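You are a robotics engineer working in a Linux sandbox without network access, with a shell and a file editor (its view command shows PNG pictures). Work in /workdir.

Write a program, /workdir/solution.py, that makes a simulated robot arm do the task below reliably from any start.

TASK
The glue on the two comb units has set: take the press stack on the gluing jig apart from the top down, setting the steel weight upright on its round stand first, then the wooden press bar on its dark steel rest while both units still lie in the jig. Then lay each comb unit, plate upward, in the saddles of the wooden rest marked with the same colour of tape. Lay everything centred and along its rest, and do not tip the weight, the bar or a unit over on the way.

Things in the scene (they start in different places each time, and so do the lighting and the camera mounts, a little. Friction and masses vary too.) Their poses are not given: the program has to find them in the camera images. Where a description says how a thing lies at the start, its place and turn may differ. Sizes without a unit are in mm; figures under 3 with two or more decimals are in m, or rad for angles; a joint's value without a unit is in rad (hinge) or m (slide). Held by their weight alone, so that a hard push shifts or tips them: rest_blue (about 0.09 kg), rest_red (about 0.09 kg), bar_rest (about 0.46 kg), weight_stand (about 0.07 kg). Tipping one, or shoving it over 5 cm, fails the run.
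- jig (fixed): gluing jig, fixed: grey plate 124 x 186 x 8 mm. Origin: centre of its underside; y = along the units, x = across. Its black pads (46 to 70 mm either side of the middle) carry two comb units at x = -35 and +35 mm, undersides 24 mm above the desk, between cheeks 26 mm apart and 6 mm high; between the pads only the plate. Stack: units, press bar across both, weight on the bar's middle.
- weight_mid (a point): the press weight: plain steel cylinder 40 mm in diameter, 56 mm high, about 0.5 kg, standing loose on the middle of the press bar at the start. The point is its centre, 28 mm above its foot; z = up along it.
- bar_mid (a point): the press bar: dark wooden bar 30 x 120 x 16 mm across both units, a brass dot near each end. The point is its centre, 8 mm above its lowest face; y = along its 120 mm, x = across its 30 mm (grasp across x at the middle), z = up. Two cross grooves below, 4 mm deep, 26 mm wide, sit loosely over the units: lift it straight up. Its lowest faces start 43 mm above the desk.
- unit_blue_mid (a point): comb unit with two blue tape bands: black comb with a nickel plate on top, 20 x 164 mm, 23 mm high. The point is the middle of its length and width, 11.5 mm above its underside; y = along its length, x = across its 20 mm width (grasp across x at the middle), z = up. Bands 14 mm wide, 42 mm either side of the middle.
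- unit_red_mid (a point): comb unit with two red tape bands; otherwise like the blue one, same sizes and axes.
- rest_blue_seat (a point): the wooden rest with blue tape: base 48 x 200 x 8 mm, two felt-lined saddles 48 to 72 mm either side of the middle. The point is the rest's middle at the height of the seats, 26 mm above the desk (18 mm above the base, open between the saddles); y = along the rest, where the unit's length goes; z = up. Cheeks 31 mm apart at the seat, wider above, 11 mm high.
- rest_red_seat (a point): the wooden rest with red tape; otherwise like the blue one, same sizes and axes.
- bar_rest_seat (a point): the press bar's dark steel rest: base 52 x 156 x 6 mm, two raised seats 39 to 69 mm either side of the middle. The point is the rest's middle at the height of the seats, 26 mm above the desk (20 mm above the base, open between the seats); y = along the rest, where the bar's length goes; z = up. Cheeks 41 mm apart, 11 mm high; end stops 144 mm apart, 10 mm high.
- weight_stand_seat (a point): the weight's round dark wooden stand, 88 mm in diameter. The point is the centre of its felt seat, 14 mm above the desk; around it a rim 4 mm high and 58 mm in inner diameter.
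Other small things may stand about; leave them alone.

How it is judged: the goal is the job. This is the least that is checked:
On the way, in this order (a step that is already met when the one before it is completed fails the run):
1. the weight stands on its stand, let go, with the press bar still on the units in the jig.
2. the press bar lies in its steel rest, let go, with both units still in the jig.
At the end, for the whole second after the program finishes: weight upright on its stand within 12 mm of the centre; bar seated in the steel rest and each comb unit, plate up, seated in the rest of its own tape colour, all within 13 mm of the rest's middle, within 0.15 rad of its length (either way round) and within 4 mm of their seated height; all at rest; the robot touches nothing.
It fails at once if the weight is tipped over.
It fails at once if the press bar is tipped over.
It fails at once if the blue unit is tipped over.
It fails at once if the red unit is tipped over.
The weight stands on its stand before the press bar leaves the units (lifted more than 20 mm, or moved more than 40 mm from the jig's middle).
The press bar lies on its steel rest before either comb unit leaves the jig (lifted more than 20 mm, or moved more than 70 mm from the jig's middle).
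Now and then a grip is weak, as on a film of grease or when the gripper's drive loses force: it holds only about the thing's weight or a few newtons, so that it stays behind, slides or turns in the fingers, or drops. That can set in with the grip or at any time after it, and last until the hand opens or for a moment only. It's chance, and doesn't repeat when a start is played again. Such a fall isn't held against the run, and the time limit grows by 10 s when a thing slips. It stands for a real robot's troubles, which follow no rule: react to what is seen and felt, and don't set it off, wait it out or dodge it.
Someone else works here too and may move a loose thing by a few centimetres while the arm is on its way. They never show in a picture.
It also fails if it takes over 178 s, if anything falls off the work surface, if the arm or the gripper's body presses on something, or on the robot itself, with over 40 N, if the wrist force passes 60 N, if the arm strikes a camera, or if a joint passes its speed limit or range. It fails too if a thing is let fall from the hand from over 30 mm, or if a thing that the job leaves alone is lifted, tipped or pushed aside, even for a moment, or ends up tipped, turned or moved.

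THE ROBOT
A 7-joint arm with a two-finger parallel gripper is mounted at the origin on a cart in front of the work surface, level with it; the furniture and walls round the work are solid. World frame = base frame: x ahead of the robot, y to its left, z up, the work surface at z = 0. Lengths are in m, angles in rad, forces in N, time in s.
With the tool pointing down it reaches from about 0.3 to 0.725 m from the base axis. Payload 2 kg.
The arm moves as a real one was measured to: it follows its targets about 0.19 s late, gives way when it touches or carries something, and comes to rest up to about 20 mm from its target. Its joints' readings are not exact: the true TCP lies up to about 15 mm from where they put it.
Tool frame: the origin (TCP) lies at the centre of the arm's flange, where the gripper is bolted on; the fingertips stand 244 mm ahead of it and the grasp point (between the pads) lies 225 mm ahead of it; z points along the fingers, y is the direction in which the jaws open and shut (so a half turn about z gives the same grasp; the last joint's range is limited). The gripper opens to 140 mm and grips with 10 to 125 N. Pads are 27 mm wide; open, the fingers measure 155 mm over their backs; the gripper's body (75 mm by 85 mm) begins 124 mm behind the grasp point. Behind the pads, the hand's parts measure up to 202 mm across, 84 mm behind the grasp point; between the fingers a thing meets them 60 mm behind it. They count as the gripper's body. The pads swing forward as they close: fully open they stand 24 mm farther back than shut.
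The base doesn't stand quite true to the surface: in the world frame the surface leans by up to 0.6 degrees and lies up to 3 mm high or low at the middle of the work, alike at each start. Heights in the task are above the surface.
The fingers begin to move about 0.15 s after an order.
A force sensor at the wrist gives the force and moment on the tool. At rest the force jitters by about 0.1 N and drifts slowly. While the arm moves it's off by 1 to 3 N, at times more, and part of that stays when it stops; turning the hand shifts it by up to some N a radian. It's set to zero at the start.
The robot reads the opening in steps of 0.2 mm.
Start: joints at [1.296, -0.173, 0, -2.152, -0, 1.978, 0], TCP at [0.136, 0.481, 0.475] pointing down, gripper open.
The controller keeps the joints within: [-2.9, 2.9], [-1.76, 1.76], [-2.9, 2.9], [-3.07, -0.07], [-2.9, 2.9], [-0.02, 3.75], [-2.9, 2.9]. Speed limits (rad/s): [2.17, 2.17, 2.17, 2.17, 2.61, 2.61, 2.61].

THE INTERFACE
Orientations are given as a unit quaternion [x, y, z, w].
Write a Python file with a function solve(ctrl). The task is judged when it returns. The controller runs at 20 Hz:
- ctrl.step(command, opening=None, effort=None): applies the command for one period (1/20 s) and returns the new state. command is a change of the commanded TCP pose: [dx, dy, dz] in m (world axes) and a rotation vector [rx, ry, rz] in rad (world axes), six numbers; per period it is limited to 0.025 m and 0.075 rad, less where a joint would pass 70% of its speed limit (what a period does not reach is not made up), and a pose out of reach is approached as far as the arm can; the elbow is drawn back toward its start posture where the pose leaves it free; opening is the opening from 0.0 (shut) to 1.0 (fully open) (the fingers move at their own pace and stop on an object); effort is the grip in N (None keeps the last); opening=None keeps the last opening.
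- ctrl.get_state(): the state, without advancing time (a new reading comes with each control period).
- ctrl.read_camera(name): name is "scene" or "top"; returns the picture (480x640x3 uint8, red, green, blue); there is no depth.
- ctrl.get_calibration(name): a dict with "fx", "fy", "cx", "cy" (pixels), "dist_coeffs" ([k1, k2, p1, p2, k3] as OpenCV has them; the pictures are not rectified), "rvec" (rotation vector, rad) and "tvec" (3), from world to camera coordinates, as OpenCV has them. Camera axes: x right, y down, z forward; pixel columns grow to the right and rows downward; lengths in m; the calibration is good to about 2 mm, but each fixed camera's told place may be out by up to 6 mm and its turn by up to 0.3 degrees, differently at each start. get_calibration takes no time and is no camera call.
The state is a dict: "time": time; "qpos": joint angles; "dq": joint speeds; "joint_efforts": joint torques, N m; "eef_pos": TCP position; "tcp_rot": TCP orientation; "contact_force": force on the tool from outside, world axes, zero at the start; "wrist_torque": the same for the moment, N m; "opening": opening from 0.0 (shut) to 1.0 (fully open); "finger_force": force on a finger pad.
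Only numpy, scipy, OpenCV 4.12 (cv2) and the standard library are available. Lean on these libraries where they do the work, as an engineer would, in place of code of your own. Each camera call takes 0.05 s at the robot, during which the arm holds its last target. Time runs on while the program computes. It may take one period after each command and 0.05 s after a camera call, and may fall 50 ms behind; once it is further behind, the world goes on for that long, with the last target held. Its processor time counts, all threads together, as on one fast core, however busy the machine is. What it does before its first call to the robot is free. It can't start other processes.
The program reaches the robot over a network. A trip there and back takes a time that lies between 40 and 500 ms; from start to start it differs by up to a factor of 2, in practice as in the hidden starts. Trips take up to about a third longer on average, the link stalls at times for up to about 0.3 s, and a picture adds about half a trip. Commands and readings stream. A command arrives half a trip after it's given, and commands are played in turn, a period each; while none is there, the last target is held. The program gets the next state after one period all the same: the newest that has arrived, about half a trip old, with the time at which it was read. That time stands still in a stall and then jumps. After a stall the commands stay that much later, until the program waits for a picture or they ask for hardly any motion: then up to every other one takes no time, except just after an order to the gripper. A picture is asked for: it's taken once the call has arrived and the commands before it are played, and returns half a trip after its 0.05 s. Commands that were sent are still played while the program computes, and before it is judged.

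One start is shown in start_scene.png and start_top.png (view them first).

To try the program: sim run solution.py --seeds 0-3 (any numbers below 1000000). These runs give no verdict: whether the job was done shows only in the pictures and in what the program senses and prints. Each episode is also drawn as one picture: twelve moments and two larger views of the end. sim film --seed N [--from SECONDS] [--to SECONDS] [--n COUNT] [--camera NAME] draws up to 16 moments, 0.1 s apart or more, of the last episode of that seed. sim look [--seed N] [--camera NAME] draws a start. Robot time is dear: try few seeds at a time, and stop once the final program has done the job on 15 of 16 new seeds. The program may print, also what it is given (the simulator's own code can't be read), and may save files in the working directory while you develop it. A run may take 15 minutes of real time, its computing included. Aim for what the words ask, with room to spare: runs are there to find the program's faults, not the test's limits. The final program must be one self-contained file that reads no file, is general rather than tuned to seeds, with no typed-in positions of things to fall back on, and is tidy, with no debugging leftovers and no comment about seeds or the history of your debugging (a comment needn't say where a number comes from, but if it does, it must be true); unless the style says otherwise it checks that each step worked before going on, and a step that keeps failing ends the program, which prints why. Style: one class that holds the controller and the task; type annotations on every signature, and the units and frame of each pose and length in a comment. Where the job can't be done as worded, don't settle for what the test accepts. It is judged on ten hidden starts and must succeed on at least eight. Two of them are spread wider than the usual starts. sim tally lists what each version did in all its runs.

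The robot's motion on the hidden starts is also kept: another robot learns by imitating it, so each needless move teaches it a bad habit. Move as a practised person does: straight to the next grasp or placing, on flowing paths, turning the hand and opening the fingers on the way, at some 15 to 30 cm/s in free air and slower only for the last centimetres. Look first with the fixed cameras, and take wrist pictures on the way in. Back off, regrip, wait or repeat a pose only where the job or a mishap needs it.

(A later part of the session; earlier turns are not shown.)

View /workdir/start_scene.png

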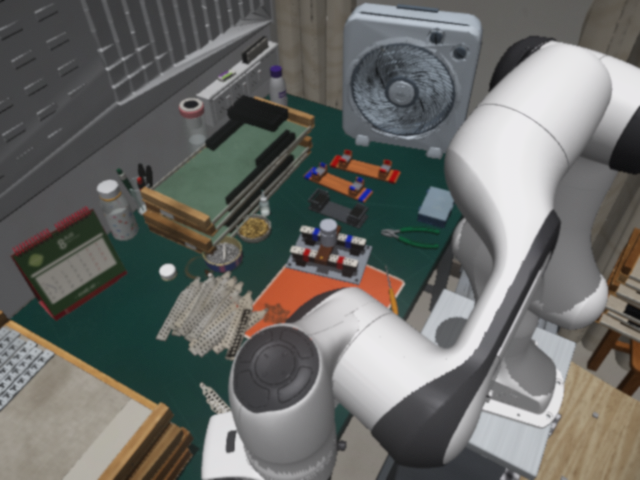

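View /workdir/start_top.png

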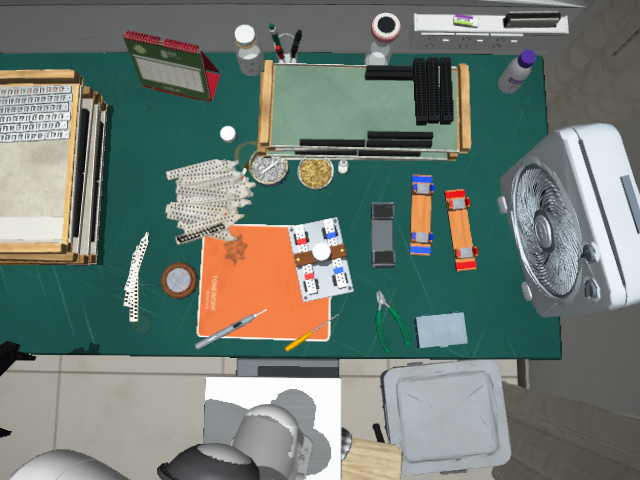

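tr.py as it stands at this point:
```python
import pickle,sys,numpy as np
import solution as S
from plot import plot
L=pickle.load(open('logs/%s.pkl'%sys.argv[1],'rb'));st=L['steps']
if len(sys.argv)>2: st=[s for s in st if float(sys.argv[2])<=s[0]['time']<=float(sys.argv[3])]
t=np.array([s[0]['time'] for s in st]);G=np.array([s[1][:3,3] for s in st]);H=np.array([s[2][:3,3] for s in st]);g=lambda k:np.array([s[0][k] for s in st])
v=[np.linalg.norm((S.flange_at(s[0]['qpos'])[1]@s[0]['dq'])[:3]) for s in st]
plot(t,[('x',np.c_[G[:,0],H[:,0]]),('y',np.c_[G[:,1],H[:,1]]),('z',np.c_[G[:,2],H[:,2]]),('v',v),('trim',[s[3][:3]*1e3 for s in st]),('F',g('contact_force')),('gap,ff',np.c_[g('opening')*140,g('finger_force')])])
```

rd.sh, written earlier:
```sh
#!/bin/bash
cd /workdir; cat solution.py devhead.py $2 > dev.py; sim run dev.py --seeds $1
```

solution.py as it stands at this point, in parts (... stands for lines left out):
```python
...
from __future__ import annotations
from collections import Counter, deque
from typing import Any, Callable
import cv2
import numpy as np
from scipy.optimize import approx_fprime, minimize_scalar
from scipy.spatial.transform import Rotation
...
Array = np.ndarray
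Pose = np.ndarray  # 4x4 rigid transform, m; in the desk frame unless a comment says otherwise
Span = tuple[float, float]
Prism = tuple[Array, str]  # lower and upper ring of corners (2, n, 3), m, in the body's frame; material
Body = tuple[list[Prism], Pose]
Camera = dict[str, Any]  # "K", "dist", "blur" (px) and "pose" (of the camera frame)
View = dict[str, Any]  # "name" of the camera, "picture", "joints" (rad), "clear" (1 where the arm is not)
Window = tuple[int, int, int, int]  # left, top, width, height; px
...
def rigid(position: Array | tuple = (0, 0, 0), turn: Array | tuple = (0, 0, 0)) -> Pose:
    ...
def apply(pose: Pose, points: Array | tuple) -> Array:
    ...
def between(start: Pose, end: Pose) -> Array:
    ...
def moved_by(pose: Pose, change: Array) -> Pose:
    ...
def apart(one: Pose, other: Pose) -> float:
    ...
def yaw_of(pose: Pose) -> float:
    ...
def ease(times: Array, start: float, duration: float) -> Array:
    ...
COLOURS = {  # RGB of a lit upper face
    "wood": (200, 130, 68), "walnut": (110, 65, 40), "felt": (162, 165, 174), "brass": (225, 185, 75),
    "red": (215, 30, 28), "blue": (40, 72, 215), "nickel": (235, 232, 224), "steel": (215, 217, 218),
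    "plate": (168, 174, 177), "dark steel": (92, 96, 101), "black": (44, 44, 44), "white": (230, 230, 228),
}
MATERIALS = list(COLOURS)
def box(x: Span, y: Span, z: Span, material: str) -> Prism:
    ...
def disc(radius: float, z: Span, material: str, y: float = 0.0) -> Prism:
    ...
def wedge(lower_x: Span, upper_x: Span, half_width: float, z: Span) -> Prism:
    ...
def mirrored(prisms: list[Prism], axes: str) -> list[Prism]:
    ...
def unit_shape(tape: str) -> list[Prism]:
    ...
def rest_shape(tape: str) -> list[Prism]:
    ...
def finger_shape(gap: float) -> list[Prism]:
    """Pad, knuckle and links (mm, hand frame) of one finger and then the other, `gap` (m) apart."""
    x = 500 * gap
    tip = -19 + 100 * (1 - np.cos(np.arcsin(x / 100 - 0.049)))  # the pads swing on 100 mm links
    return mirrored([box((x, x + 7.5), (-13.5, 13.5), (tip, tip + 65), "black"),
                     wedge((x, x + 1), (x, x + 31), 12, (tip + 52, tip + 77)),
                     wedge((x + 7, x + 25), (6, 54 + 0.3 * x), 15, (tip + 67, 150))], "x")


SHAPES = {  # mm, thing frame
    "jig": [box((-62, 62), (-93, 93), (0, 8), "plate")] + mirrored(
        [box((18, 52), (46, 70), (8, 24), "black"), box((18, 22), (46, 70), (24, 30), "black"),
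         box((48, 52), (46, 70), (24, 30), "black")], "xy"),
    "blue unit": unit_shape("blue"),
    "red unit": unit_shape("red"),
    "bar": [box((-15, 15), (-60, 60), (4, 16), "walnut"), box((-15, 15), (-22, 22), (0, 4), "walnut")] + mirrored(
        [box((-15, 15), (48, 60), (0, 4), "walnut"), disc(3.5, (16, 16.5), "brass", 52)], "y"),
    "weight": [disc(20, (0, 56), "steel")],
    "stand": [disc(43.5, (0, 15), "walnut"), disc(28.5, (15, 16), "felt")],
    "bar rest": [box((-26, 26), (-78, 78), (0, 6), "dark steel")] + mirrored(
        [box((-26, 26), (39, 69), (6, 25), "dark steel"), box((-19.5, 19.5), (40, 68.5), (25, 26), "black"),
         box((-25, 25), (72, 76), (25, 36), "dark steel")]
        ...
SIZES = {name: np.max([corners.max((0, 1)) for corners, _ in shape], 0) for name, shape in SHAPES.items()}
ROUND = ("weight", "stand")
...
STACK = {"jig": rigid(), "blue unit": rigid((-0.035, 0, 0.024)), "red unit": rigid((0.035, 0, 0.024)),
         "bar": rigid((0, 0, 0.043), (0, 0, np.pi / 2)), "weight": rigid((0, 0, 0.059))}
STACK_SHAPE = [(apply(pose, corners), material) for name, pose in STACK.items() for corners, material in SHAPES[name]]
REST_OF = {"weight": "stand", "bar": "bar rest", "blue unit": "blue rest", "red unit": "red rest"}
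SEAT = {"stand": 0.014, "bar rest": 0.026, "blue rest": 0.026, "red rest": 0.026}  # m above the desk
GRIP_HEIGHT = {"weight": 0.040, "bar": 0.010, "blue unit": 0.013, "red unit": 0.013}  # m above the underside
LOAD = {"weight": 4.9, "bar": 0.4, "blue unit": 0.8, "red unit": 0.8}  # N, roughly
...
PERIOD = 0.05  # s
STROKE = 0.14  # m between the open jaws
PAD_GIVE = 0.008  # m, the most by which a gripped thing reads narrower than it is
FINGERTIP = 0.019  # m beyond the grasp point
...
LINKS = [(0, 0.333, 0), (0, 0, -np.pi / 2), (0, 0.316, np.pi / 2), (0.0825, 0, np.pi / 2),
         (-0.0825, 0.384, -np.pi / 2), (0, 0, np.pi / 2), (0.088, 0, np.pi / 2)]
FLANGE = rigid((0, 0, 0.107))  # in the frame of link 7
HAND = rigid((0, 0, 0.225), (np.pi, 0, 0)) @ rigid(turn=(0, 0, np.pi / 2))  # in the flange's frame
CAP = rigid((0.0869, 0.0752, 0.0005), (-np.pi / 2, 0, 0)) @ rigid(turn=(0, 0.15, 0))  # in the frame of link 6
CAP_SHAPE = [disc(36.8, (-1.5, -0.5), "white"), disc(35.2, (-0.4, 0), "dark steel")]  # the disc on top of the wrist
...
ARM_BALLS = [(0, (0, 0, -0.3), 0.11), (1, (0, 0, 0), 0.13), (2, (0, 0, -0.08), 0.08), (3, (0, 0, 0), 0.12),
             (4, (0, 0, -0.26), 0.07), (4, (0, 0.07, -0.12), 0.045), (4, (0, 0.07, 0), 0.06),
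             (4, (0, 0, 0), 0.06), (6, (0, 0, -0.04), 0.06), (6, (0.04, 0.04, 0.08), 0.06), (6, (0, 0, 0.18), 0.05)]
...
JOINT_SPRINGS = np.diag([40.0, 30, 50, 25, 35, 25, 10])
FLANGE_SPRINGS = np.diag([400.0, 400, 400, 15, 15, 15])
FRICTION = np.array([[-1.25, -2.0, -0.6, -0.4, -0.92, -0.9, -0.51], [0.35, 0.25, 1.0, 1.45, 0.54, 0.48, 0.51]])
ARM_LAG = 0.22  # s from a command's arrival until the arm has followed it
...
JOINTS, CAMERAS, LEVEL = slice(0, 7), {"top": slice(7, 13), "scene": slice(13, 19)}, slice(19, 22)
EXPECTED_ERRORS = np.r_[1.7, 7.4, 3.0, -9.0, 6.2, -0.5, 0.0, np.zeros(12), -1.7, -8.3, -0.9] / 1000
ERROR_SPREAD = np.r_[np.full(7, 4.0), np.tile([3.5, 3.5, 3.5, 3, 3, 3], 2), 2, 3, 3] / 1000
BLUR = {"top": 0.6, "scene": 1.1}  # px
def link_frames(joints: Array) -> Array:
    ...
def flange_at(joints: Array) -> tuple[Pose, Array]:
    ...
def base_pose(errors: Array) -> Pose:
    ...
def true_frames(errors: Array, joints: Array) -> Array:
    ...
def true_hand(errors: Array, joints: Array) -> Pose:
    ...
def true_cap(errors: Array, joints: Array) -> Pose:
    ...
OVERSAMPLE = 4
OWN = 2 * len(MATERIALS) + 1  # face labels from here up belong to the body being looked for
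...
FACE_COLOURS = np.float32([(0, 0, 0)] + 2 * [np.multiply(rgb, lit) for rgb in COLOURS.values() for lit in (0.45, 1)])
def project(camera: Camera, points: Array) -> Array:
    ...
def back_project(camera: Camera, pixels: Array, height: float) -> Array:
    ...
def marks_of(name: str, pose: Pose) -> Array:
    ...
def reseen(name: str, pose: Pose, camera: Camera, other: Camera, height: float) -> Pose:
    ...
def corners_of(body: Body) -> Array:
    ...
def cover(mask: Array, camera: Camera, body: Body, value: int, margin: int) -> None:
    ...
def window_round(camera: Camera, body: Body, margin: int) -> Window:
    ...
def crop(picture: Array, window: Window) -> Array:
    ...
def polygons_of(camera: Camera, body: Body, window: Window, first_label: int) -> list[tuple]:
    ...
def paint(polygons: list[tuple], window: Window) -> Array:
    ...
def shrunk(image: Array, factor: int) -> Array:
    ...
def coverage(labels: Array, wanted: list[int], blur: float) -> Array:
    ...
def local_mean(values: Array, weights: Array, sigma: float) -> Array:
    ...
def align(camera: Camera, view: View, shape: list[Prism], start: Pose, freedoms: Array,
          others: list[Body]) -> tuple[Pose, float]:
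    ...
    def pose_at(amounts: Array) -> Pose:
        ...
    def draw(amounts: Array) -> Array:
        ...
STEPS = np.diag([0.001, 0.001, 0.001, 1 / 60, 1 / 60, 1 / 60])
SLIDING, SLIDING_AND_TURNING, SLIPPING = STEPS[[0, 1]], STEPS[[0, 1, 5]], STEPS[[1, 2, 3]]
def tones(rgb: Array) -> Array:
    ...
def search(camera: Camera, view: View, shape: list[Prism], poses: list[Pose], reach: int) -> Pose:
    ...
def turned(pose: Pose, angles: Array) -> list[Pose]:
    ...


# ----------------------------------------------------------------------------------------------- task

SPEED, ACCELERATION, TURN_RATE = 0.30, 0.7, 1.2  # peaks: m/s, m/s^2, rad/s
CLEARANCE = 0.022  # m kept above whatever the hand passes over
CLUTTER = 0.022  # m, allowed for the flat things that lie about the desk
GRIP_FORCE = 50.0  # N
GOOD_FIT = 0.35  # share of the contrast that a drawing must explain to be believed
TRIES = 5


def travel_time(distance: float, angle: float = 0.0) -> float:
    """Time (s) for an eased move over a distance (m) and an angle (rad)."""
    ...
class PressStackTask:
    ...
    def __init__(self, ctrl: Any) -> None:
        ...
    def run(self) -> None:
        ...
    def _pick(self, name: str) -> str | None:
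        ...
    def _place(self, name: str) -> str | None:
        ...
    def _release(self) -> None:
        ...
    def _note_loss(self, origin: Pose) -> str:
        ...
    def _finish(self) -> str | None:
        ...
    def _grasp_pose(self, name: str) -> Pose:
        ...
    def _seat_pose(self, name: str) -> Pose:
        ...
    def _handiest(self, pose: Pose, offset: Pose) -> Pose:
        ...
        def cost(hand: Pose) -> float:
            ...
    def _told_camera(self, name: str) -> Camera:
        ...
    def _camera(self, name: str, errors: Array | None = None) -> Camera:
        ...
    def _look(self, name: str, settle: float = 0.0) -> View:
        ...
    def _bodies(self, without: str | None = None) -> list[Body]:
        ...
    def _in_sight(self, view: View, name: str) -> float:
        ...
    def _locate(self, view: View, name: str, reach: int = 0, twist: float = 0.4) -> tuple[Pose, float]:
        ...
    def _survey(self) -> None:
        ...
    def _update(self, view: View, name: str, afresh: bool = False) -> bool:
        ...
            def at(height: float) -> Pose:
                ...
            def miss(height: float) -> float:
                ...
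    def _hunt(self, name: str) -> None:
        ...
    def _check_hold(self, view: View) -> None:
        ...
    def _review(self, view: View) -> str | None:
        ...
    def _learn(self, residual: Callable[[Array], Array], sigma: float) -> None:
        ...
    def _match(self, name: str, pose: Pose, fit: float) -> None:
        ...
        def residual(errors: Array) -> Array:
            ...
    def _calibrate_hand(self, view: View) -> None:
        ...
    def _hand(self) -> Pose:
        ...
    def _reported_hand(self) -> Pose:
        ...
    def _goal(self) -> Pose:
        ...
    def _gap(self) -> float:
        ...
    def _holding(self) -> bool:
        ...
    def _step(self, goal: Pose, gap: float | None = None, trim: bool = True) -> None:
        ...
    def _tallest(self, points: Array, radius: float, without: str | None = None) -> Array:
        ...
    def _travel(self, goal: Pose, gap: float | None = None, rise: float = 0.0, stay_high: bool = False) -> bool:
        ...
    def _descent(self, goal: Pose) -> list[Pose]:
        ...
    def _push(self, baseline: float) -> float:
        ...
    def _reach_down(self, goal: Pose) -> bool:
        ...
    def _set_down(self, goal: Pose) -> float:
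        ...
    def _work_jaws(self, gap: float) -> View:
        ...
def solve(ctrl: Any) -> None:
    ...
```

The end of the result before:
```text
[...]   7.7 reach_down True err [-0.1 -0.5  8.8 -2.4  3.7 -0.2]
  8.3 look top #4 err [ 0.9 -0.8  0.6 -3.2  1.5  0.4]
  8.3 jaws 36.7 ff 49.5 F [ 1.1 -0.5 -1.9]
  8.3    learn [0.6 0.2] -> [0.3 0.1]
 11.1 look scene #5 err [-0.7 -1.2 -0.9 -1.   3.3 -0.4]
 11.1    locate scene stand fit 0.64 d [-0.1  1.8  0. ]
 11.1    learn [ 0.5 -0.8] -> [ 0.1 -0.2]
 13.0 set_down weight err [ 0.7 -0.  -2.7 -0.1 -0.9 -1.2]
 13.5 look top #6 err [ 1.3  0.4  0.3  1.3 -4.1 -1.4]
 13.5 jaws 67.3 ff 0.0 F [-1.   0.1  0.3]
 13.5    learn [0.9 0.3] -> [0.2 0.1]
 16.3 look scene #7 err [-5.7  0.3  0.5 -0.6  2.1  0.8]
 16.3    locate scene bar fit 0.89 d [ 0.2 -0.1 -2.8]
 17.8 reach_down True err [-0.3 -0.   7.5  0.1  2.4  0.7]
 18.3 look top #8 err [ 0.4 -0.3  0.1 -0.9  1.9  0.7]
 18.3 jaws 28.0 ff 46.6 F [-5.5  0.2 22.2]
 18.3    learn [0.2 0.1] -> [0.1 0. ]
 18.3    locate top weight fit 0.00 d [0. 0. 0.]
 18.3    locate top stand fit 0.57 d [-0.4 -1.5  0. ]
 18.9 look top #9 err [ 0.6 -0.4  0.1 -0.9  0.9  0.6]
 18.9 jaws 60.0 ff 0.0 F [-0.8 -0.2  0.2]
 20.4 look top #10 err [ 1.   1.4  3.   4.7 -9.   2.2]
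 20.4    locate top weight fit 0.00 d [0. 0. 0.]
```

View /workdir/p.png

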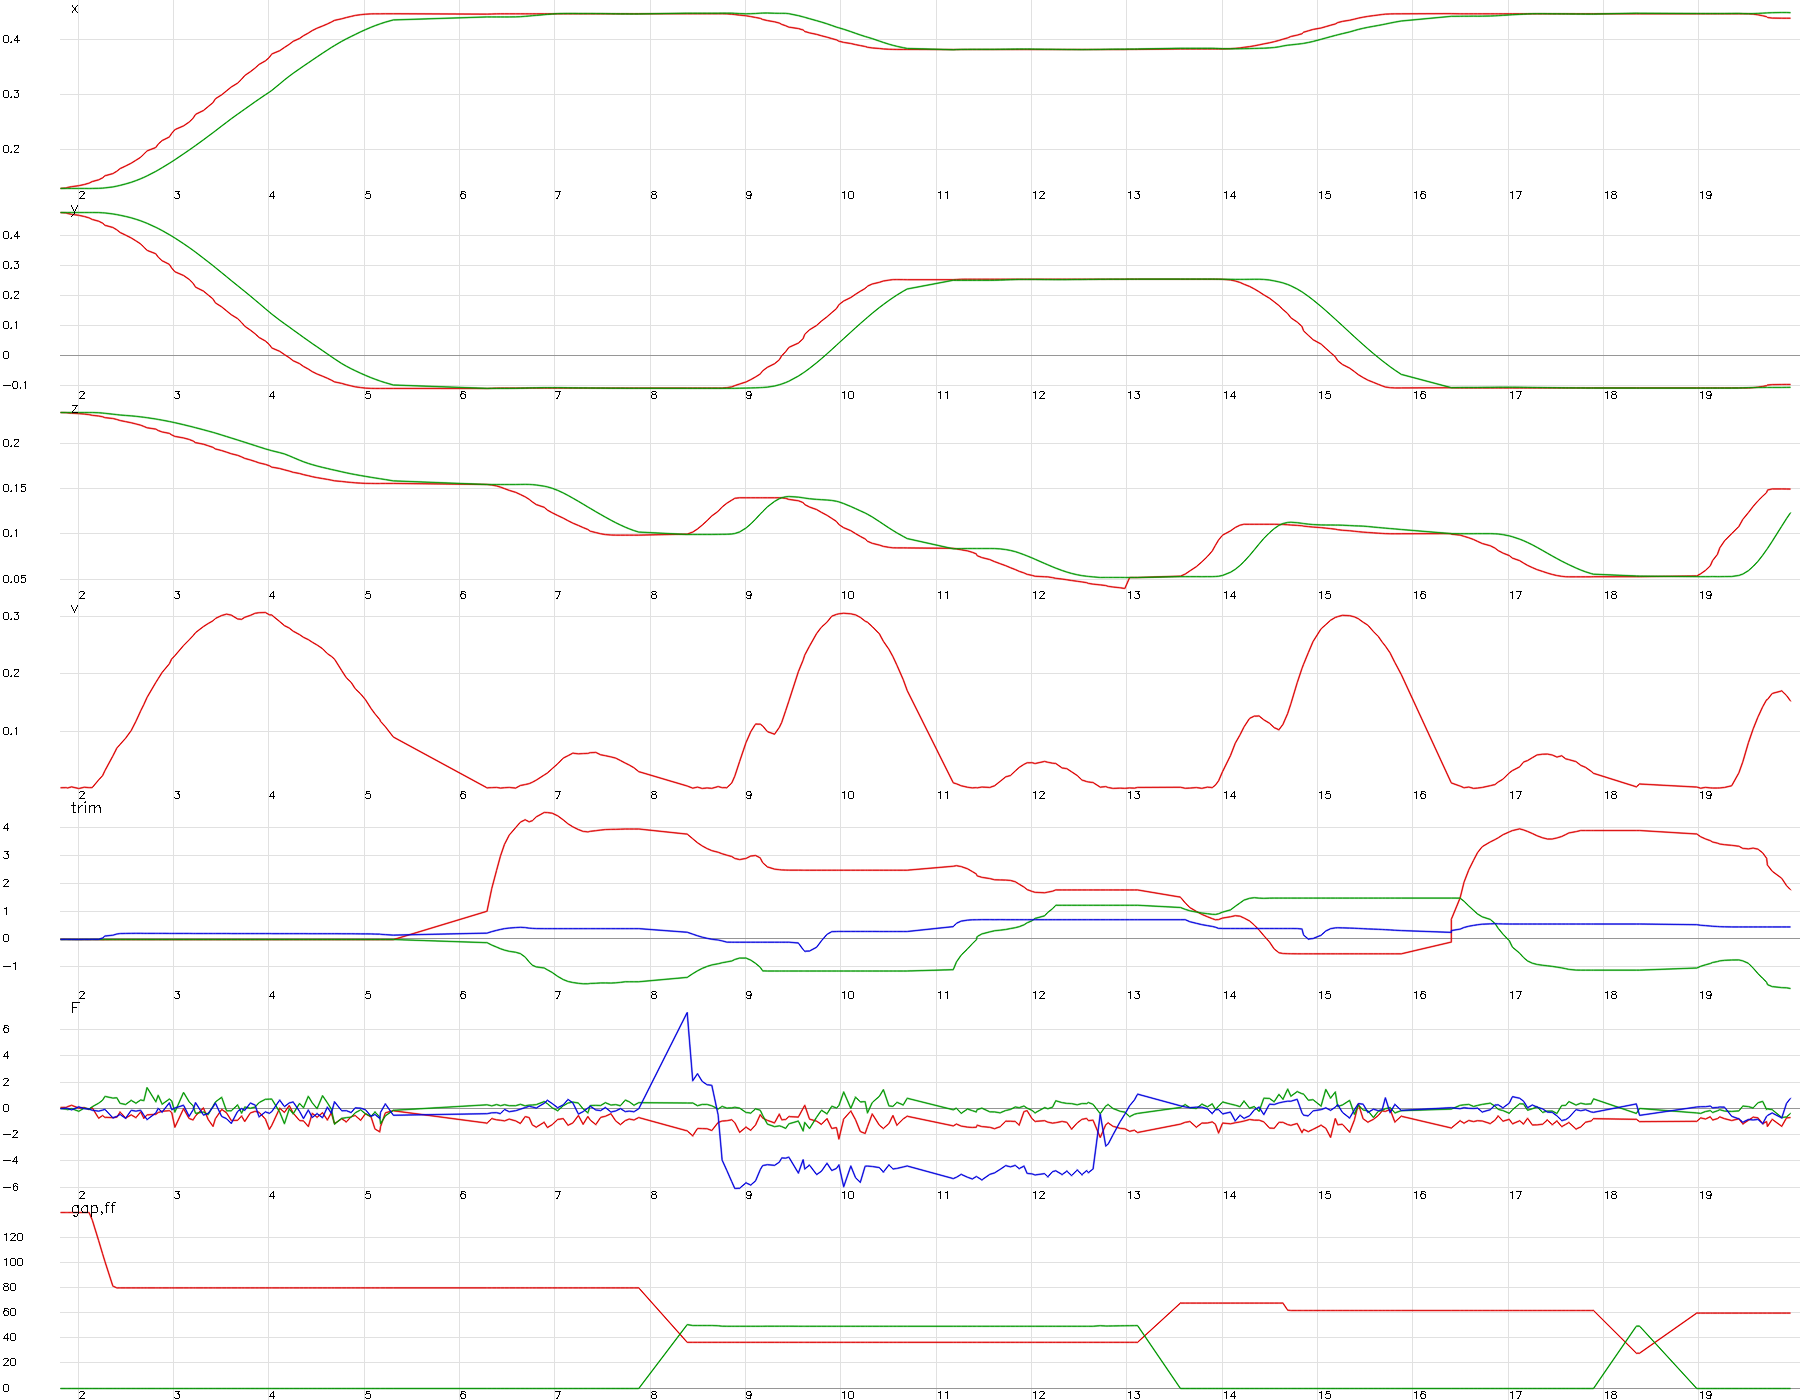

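```bash
cd /workdir; sed -i 's/disc(28.5, (15, 16), "felt")/disc(28.5, (13.5, 15.5), "felt")/; s/GRIP_FORCE = 50.0/GRIP_FORCE = 40.0/' solution.py; ./rd.sh 0-1; tail -n +28 logs/86493.txt;  tail -n +17 logs/94218.txt; python3 tr.py 86493
```

View /workdir/p.png

```text
seed 0: ran (51.18 s, 2.59 s of it while the program computed)
  peaks (forces smoothed over 0.04 s; joint_speed as a share of its limit): {'wrist_N': 8.73, 'joint_speed': 0.32}
  printed:
    21.1 s: the bar has shifted in the fingers
    29.7 s: the red unit slipped out of the fingers
    35.3 s: the red unit has shifted in the fingers
    45.2 s: the blue unit has shifted in the fingers
    Done: the weight, the bar and both units are on their rests.
    log 86493
seed 1: ran (47.52 s, 2.8 s of it while the program computed)
  peaks (forces smoothed over 0.04 s; joint_speed as a share of its limit): {'wrist_N': 7.34, 'joint_speed': 0.33}
  printed:
    20.2 s: the bar has shifted in the fingers
    36.9 s: the bar has shifted in the fingers
    42.6 s: the bar has shifted in the fingers
    Stopped: the bar will not seat in the bar rest
    log 94218
seed 0 drawn, picture: /workdir/pics/film_20_0.png
seed 1 drawn, picture: /workdir/pics/film_20_1.png
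2 run
 11.0 look scene #5 err [-1.3 -0.9 -0.8 -0.5  3.7  0.2]
 11.0    locate scene stand fit 0.64 d [-0.2  1.8  0. ]
 11.0    learn [ 0.4 -0.8] -> [ 0.1 -0.2]
 12.8 set_down weight err [ 0.7 -0.1 -2.6 -0.3 -0.8 -1. ]
 13.4 look top #6 err [ 1.3  0.4  0.3  1.1 -4.  -1.2]
 13.4 jaws 67.7 ff 0.0 F [-1.   0.1  0.1]
 13.4    learn [1.  0.2] -> [0.2 0. ]
 16.1 look scene #7 err [-5.4 -0.   0.2 -1.   2.8  1.2]
 16.1    locate scene bar fit 0.89 d [ 0.2 -0.1 -3.1]
 17.6 reach_down True err [-0.3 -0.   7.8  0.1  2.3  0.6]
 18.2 look top #8 err [ 0.7 -0.3  0.3 -0.9  0.9  0.6]
 18.2 jaws 28.5 ff 39.3 F [ 0.2 -0.2  0.8]
 18.2    learn [0.2 0.1] -> [0.1 0.1]
 18.2    locate top weight fit 0.90 d [-0.9  0.2  0. ]
 18.2    locate top stand fit 0.85 d [-0.  -0.5  0. ]
 21.1 look scene #9 err [-0.3 -0.9 -4.2 -2.7  3.4 10. ]
 21.1    hold fit -0.34 [ -8.7   0.7   8.    9.3 118.1  -0.3]
 21.1    hold fit 0.43 [-1.000e+00  1.000e-01 -1.370e+01 -1.310e+01 -1.657e+02  4.000e-01]
 21.1    hold fit 0.46 [ -0.9   0.  -12.2  -6.3 -79.9   0.2]
 21.1    hold fit 0.42 [-1.5  0.1 -9.5  0.3  3.3 -0. ]
 21.1    hold fit 0.74 [-2.8  0.2 -6.4  4.1 52.4 -0.1]
 21.1    hold fit 0.49 [-11.8   0.9   5.   33.  418.5  -0.9]
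 21.1    locate scene bar rest fit 0.61 d [ -0.5   1.1 -22.9]
 21.1    learn [-0.2 -0.   0.2 -0.6] -> [-0.2  0.1  0.3 -0.4]
 23.2 set_down bar err [-0.5  2.3 -1.6  3.4  0.7 -1. ]
 23.9 look top #10 err [-0.1  2.2  0.3  4.5 -2.   4.7]
 23.9 jaws 57.9 ff 0.0 F [ 2.  -2.5 -0.3]
 23.9    learn [0.2 0.1] -> [0.1 0.1]
 26.5 look scene #11 err [-1.6  1.9  4.  -0.1 13.4  2.3]
 26.5    locate scene red unit fit 0.93 d [ 0.4 -0.7  1.2]
 28.0 reach_down True err [-0.1 -2.8 12.5 -2.9 -2.5 -4. ]
 28.7 look top #12 err [-0.3  0.4 -1.5  0.6  1.9  1.7]
 28.8 jaws 18.0 ff 39.0 F [ 2.3 -1.9  0.7]
 28.8    learn [0.  0.1] -> [0.  0.1]
 28.8    locate top bar fit 0.84 d [-0.7  2.4 15.6]
 28.8    locate top bar rest fit 0.54 d [-0.1  0.2 -2.3]
 30.9 look scene #13 err [ 0.   0.5 -2.9  4.5  8.8  9. ]
 30.9    locate scene red unit fit 0.94 d [ 0.6 -0.  17.8]
 32.4 reach_down True err [-0.3  0.5 11.7  2.4  0.2 -1.2]
 33.1 look top #14 err [ 0.1 -0.4 -0.4  2.8  0.1 -2.9]
 33.1 jaws 18.0 ff 38.9 F [ 1.9 -2.2  1.3]
 33.1    learn [0.1 0.2] -> [0.1 0.1]
 33.1    locate top bar fit 0.84 d [-0.   0.  -0.8]
 33.1    locate top bar rest fit 0.74 d [-0.  -0.2 -1.8]
 35.3 look scene #15 err [-1.6 -1.  -3.1 -1.   5.2 -0.8]
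 35.3    hold fit 0.86 [ 2.2  0.  -4.9 -0.2 10.3  0. ]
 35.3    hold fit 0.32 [ 7.600e+00  1.000e-01 -3.900e+00  5.800e+00 -3.484e+02 -0.000e+00]
 35.3    hold fit 0.83 [ 2.8  0.  -6.2  0.1 -3.8 -0. ]
 35.3    hold fit 0.85 [ 2.3  0.  -5.2 -0.1  7.2  0. ]
 35.3    hold fit 0.86 [ 2.2  0.  -4.5 -0.1  5.4  0. ]
 35.3    hold fit 0.19 [-9.400e+00 -2.000e-01 -5.000e+00 -7.000e+00  4.202e+02  0.000e+00]
 35.3    locate scene red rest fit 0.67 d [ 0.  -1.2 -2.7]
 37.5 set_down red unit err [-0.1 -0.1 -3.9 -0.5  1.6  0.2]
 38.0 look top #16 err [-0.1 -0.1  0.  -0.7  1.2  0.2]
 38.1 jaws 47.7 ff 0.0 F [ 2.  -2.3  0.6]
 38.1    learn [ 0.2 -0. ] -> [ 0.1 -0. ]
 40.4 look scene #17 err [-1.5  0.7  2.6 -9.7 -0.9  3.8]
 40.4    locate scene blue unit fit 0.86 d [ 0.5 -0.8  1.8]
 41.8 reach_down True err [-0.5  0.1  6.9  1.8  0.4 -2.3]
 42.4 look top #18 err [ 0.1  0.1 -0.6  1.8  0.7  0.4]
 42.4 jaws 18.0 ff 38.9 F [ 2.4 -2.5  0.7]
 42.4    learn [0.4 0.2] -> [0.3 0.2]
 42.4    locate top red unit fit 0.81 d [-1.3  2.9 16.8]
 42.4    locate top red rest fit 0.79 d [-0.  -0.1  0.1]
 45.2 look scene #19 err [-2.4 -0.3 -5.8 -0.4  5.5 -0.7]
 45.2    hold fit 0.96 [ 1.   0.  -5.  -0.1  4.1  0. ]
 45.2    hold fit 0.43 [ 6.200e+00  2.000e-01 -8.200e+00  8.500e+00 -3.383e+02 -3.000e-01]
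 45.2    hold fit 0.89 [  3.6   0.1  -7.1   0.6 -23.3  -0. ]
 45.2    hold fit 0.96 [ 1.1  0.  -5.  -0.1  2.5  0. ]
 45.2    hold fit 0.96 [ 1.1  0.  -4.5 -0.   1.4  0. ]
 45.2    hold fit 0.39 [-4.000e-01 -0.000e+00 -7.300e+00 -6.300e+00  2.521e+02  2.000e-01]
 45.2    locate scene blue rest fit 0.75 d [0.  0.2 9.1]
 47.5 set_down blue unit err [ 0.4  0.3 -2.9  3.   0.9 -2.3]
 48.0 look top #20 err [ 0.8  0.9 -0.1  6.1 -1.5 -2.7]
 48.0 jaws 47.0 ff 0.0 F [ 2.  -2.1 -0.2]
 48.0    learn [-0.  -0.1] -> [-0.  -0.1]
 49.3 look scene #21 err [ 0.6  0.   1.5  0.1 -7.3  6.8]
 49.3    locate scene blue unit fit 0.92 d [ 0.3  2.2 16.1]
 49.3    locate scene blue rest fit 0.78 d [-0.1  0.2 -6.4]
  0.6    learn [0.  0.2 0.  0.2] -> [0.  0.1 0.  0.2]
  5.4 look top #2 err [-4.7  1.   0.1 -8.6  6.8 -0.4]
  5.4    learn [ 0.7 -1. ] -> [ 0. -0.]
  5.7 look scene #3 err [ -4.8   0.6  -0.3 -11.8   8.4   0.4]
  5.7    learn [ 1.8 -2.1] -> [ 0.3 -0.1]
  5.7    learn [1.1 0.3] -> [0.3 0.1]
  5.7    locate scene weight fit 0.96 d [-0.6 -0.2  0. ]
  7.3 reach_down True err [-0.4 -0.2  6.1 -1.9  3.4 -0.3]
  7.8 look top #4 err [ 0.1 -0.6  0.4 -2.9  3.5  0.3]
  7.9 jaws 37.4 ff 30.4 F [-8.8  2.  25.6]
  7.9    learn [1.2 0.3] -> [0.6 0.2]
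 10.4 look scene #5 err [-1.7 -0.6 -2.1 -3.2  4.7  2.1]
 10.4    locate scene stand fit 0.50 d [0.1 0.2 0. ]
 12.1 set_down weight err [ 0.2  0.1 -1.5  0.5 -0.5 -1.3]
 12.7 look top #6 err [ 1.6  0.8  1.2  2.5 -4.9 -1.7]
 12.7 jaws 67.7 ff 0.0 F [0.3 0.7 0.6]
 15.1 look scene #7 err [-5.9  3.1  1.5  6.9 -0.7 -1.9]
 15.1    locate scene bar fit 0.82 d [  0.5   0.2 -27.7]
 16.6 reach_down True err [-0.3 -0.1  8.  -1.3  2.2  1.3]
 17.1 look top #8 err [ 0.  -0.4 -0.1 -1.5  3.3  0.9]
 17.2 jaws 28.3 ff 39.4 F [ 0.7  1.  -0. ]
 17.2    learn [0.6 0.2] -> [0.4 0.2]
 17.2    locate top weight fit 0.87 d [-0.8 -0.3  0. ]
 17.2    locate top stand fit 0.72 d [-0.3 -1.   0. ]
 20.2 look scene #9 err [-0.5 -0.8 -4.2 -2.7  5.2 10.5]
 20.2    hold fit 0.80 [-2.5  0.2 -7.3  4.6 49.9 -0.1]
 20.2    hold fit 0.12 [ -1.6   0.1 -10.9  -0.3  -3.6   0. ]
 20.2    hold fit -0.06 [ -2.6   0.2 -10.6   5.3  58.3  -0.1]
 20.2    hold fit 0.03 [-2.2  0.2 -8.6  3.  33.2 -0.1]
 20.2    hold fit 0.03 [-2.1  0.2 -8.8  2.8 30.2 -0.1]
 20.2    hold fit -0.16 [ -3.    0.3 -10.8   8.3  90.8  -0.2]
 20.2    locate scene bar rest fit -0.21 d [ 0.8 -3.4 -4. ]
 23.3 look top #10 err [ -3.    0.2   0.5 -10.2  -2.    1.9]
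 23.3    locate top bar rest fit 0.65 d [ 0.  -0.  -4.3]
 25.7 look scene #11 err [-1.9 -1.6 -5.7 -2.3  6.  -2. ]
 25.7    hold fit 0.09 [  0.8  -0.1  -1.2  -4.2 -38.8   0.1]
 25.7    hold fit 0.22 [  1.6  -0.2  -5.3  -6.1 -56.3   0.1]
 25.7    hold fit 0.28 [  1.6  -0.2  -5.   -8.  -74.    0.1]
 25.7    hold fit 0.10 [  1.   -0.1  -2.4  -2.9 -27.    0. ]
 25.7    hold fit -0.15 [-0.1  0.  -7.3  8.3 76.5 -0.1]
 25.7    hold fit -0.14 [ -2.7   0.3 -12.3  21.9 201.8  -0.3]
 25.7    locate scene bar rest fit -0.08 d [ 0.3 -3.9  2. ]
 28.9 look top #12 err [ -5.1   1.1   1.4 -12.5   7.1   1.5]
 28.9    locate top bar rest fit 0.65 d [ 0.   0.  -1.1]
 31.3 look scene #13 err [-1.7 -0.8 -5.6 -2.4  6.  -1.2]
 31.3    hold fit 0.07 [  1.   -0.1  -1.3  -4.2 -38.5   0.1]
 31.3    hold fit 0.25 [  1.6  -0.2  -5.9  -6.6 -60.4   0.1]
 31.3    hold fit 0.27 [  1.6  -0.2  -4.1  -6.5 -59.9   0.1]
 31.3    hold fit 0.16 [  1.2  -0.1  -2.7  -5.  -45.7   0.1]
 31.3    hold fit -0.07 [-0.1 -0.  -7.7  8.  73.2 -0.1]
 31.3    hold fit -0.02 [ -2.6   0.3 -12.5  21.1 194.1  -0.4]
 31.3    locate scene bar rest fit -0.06 d [ -0.1  -4.  -10.3]
 34.5 look top #14 err [ -5.5   0.9   1.  -11.3   5.3   0.5]
 34.5    locate top bar rest fit 0.66 d [ 0.  -0.1 -0.3]
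 36.9 look scene #15 err [-1.  -0.7 -5.9 -1.7  4.8 -1.3]
 36.9    hold fit 0.10 [  0.9  -0.1  -1.3  -3.6 -33.3   0. ]
 36.9    hold fit 0.39 [  1.2  -0.1  -6.6  -8.7 -80.1   0.1]
 36.9    hold fit 0.35 [  1.4  -0.2  -5.1  -8.9 -81.3   0.1]
 36.9    hold fit 0.21 [  1.1  -0.1  -2.9  -4.4 -40.4   0. ]
 36.9    hold fit -0.05 [-0.8  0.1 -7.7  9.1 83.6 -0.1]
 36.9    hold fit -0.02 [ -2.9   0.3 -12.3  20.6 189.   -0.2]
 36.9    locate scene bar rest fit 0.30 d [  0.5  -3.6 -22.6]
 40.2 look top #16 err [ -5.2   1.1   0.7 -13.1   6.7   2.3]
 40.2    locate top bar rest fit 0.65 d [-0.   0.1  0.2]
 42.6 look scene #17 err [ 0.2 -0.6 -6.   2.1  6.   0. ]
 42.6    hold fit -0.15 [  1.   -0.1  -0.8  -1.7 -16.3  -0. ]
 42.6    hold fit 0.20 [  5.7  -0.6  -7.8  -5.1 -47.4  -0.1]
 42.6    hold fit 0.20 [  3.9  -0.4  -4.9  -5.7 -53.   -0.1]
 42.6    hold fit 0.25 [  3.7  -0.4  -4.7  -6.3 -58.8  -0.2]
 42.6    hold fit -0.32 [ -1.5   0.2  -7.3  11.2 104.6   0.3]
 42.6    hold fit 0.55 [ -9.6   1.   -5.5  38.9 362.5   1. ]
 42.6    locate scene bar rest fit 0.35 d [ -0.5  -2.1 -25.5]
 45.7 look top #18 err [ -3.2   0.4   0.4 -10.9   0.4   0.2]
 45.7    locate top bar rest fit 0.65 d [ 0.   0.  -0.3]
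```

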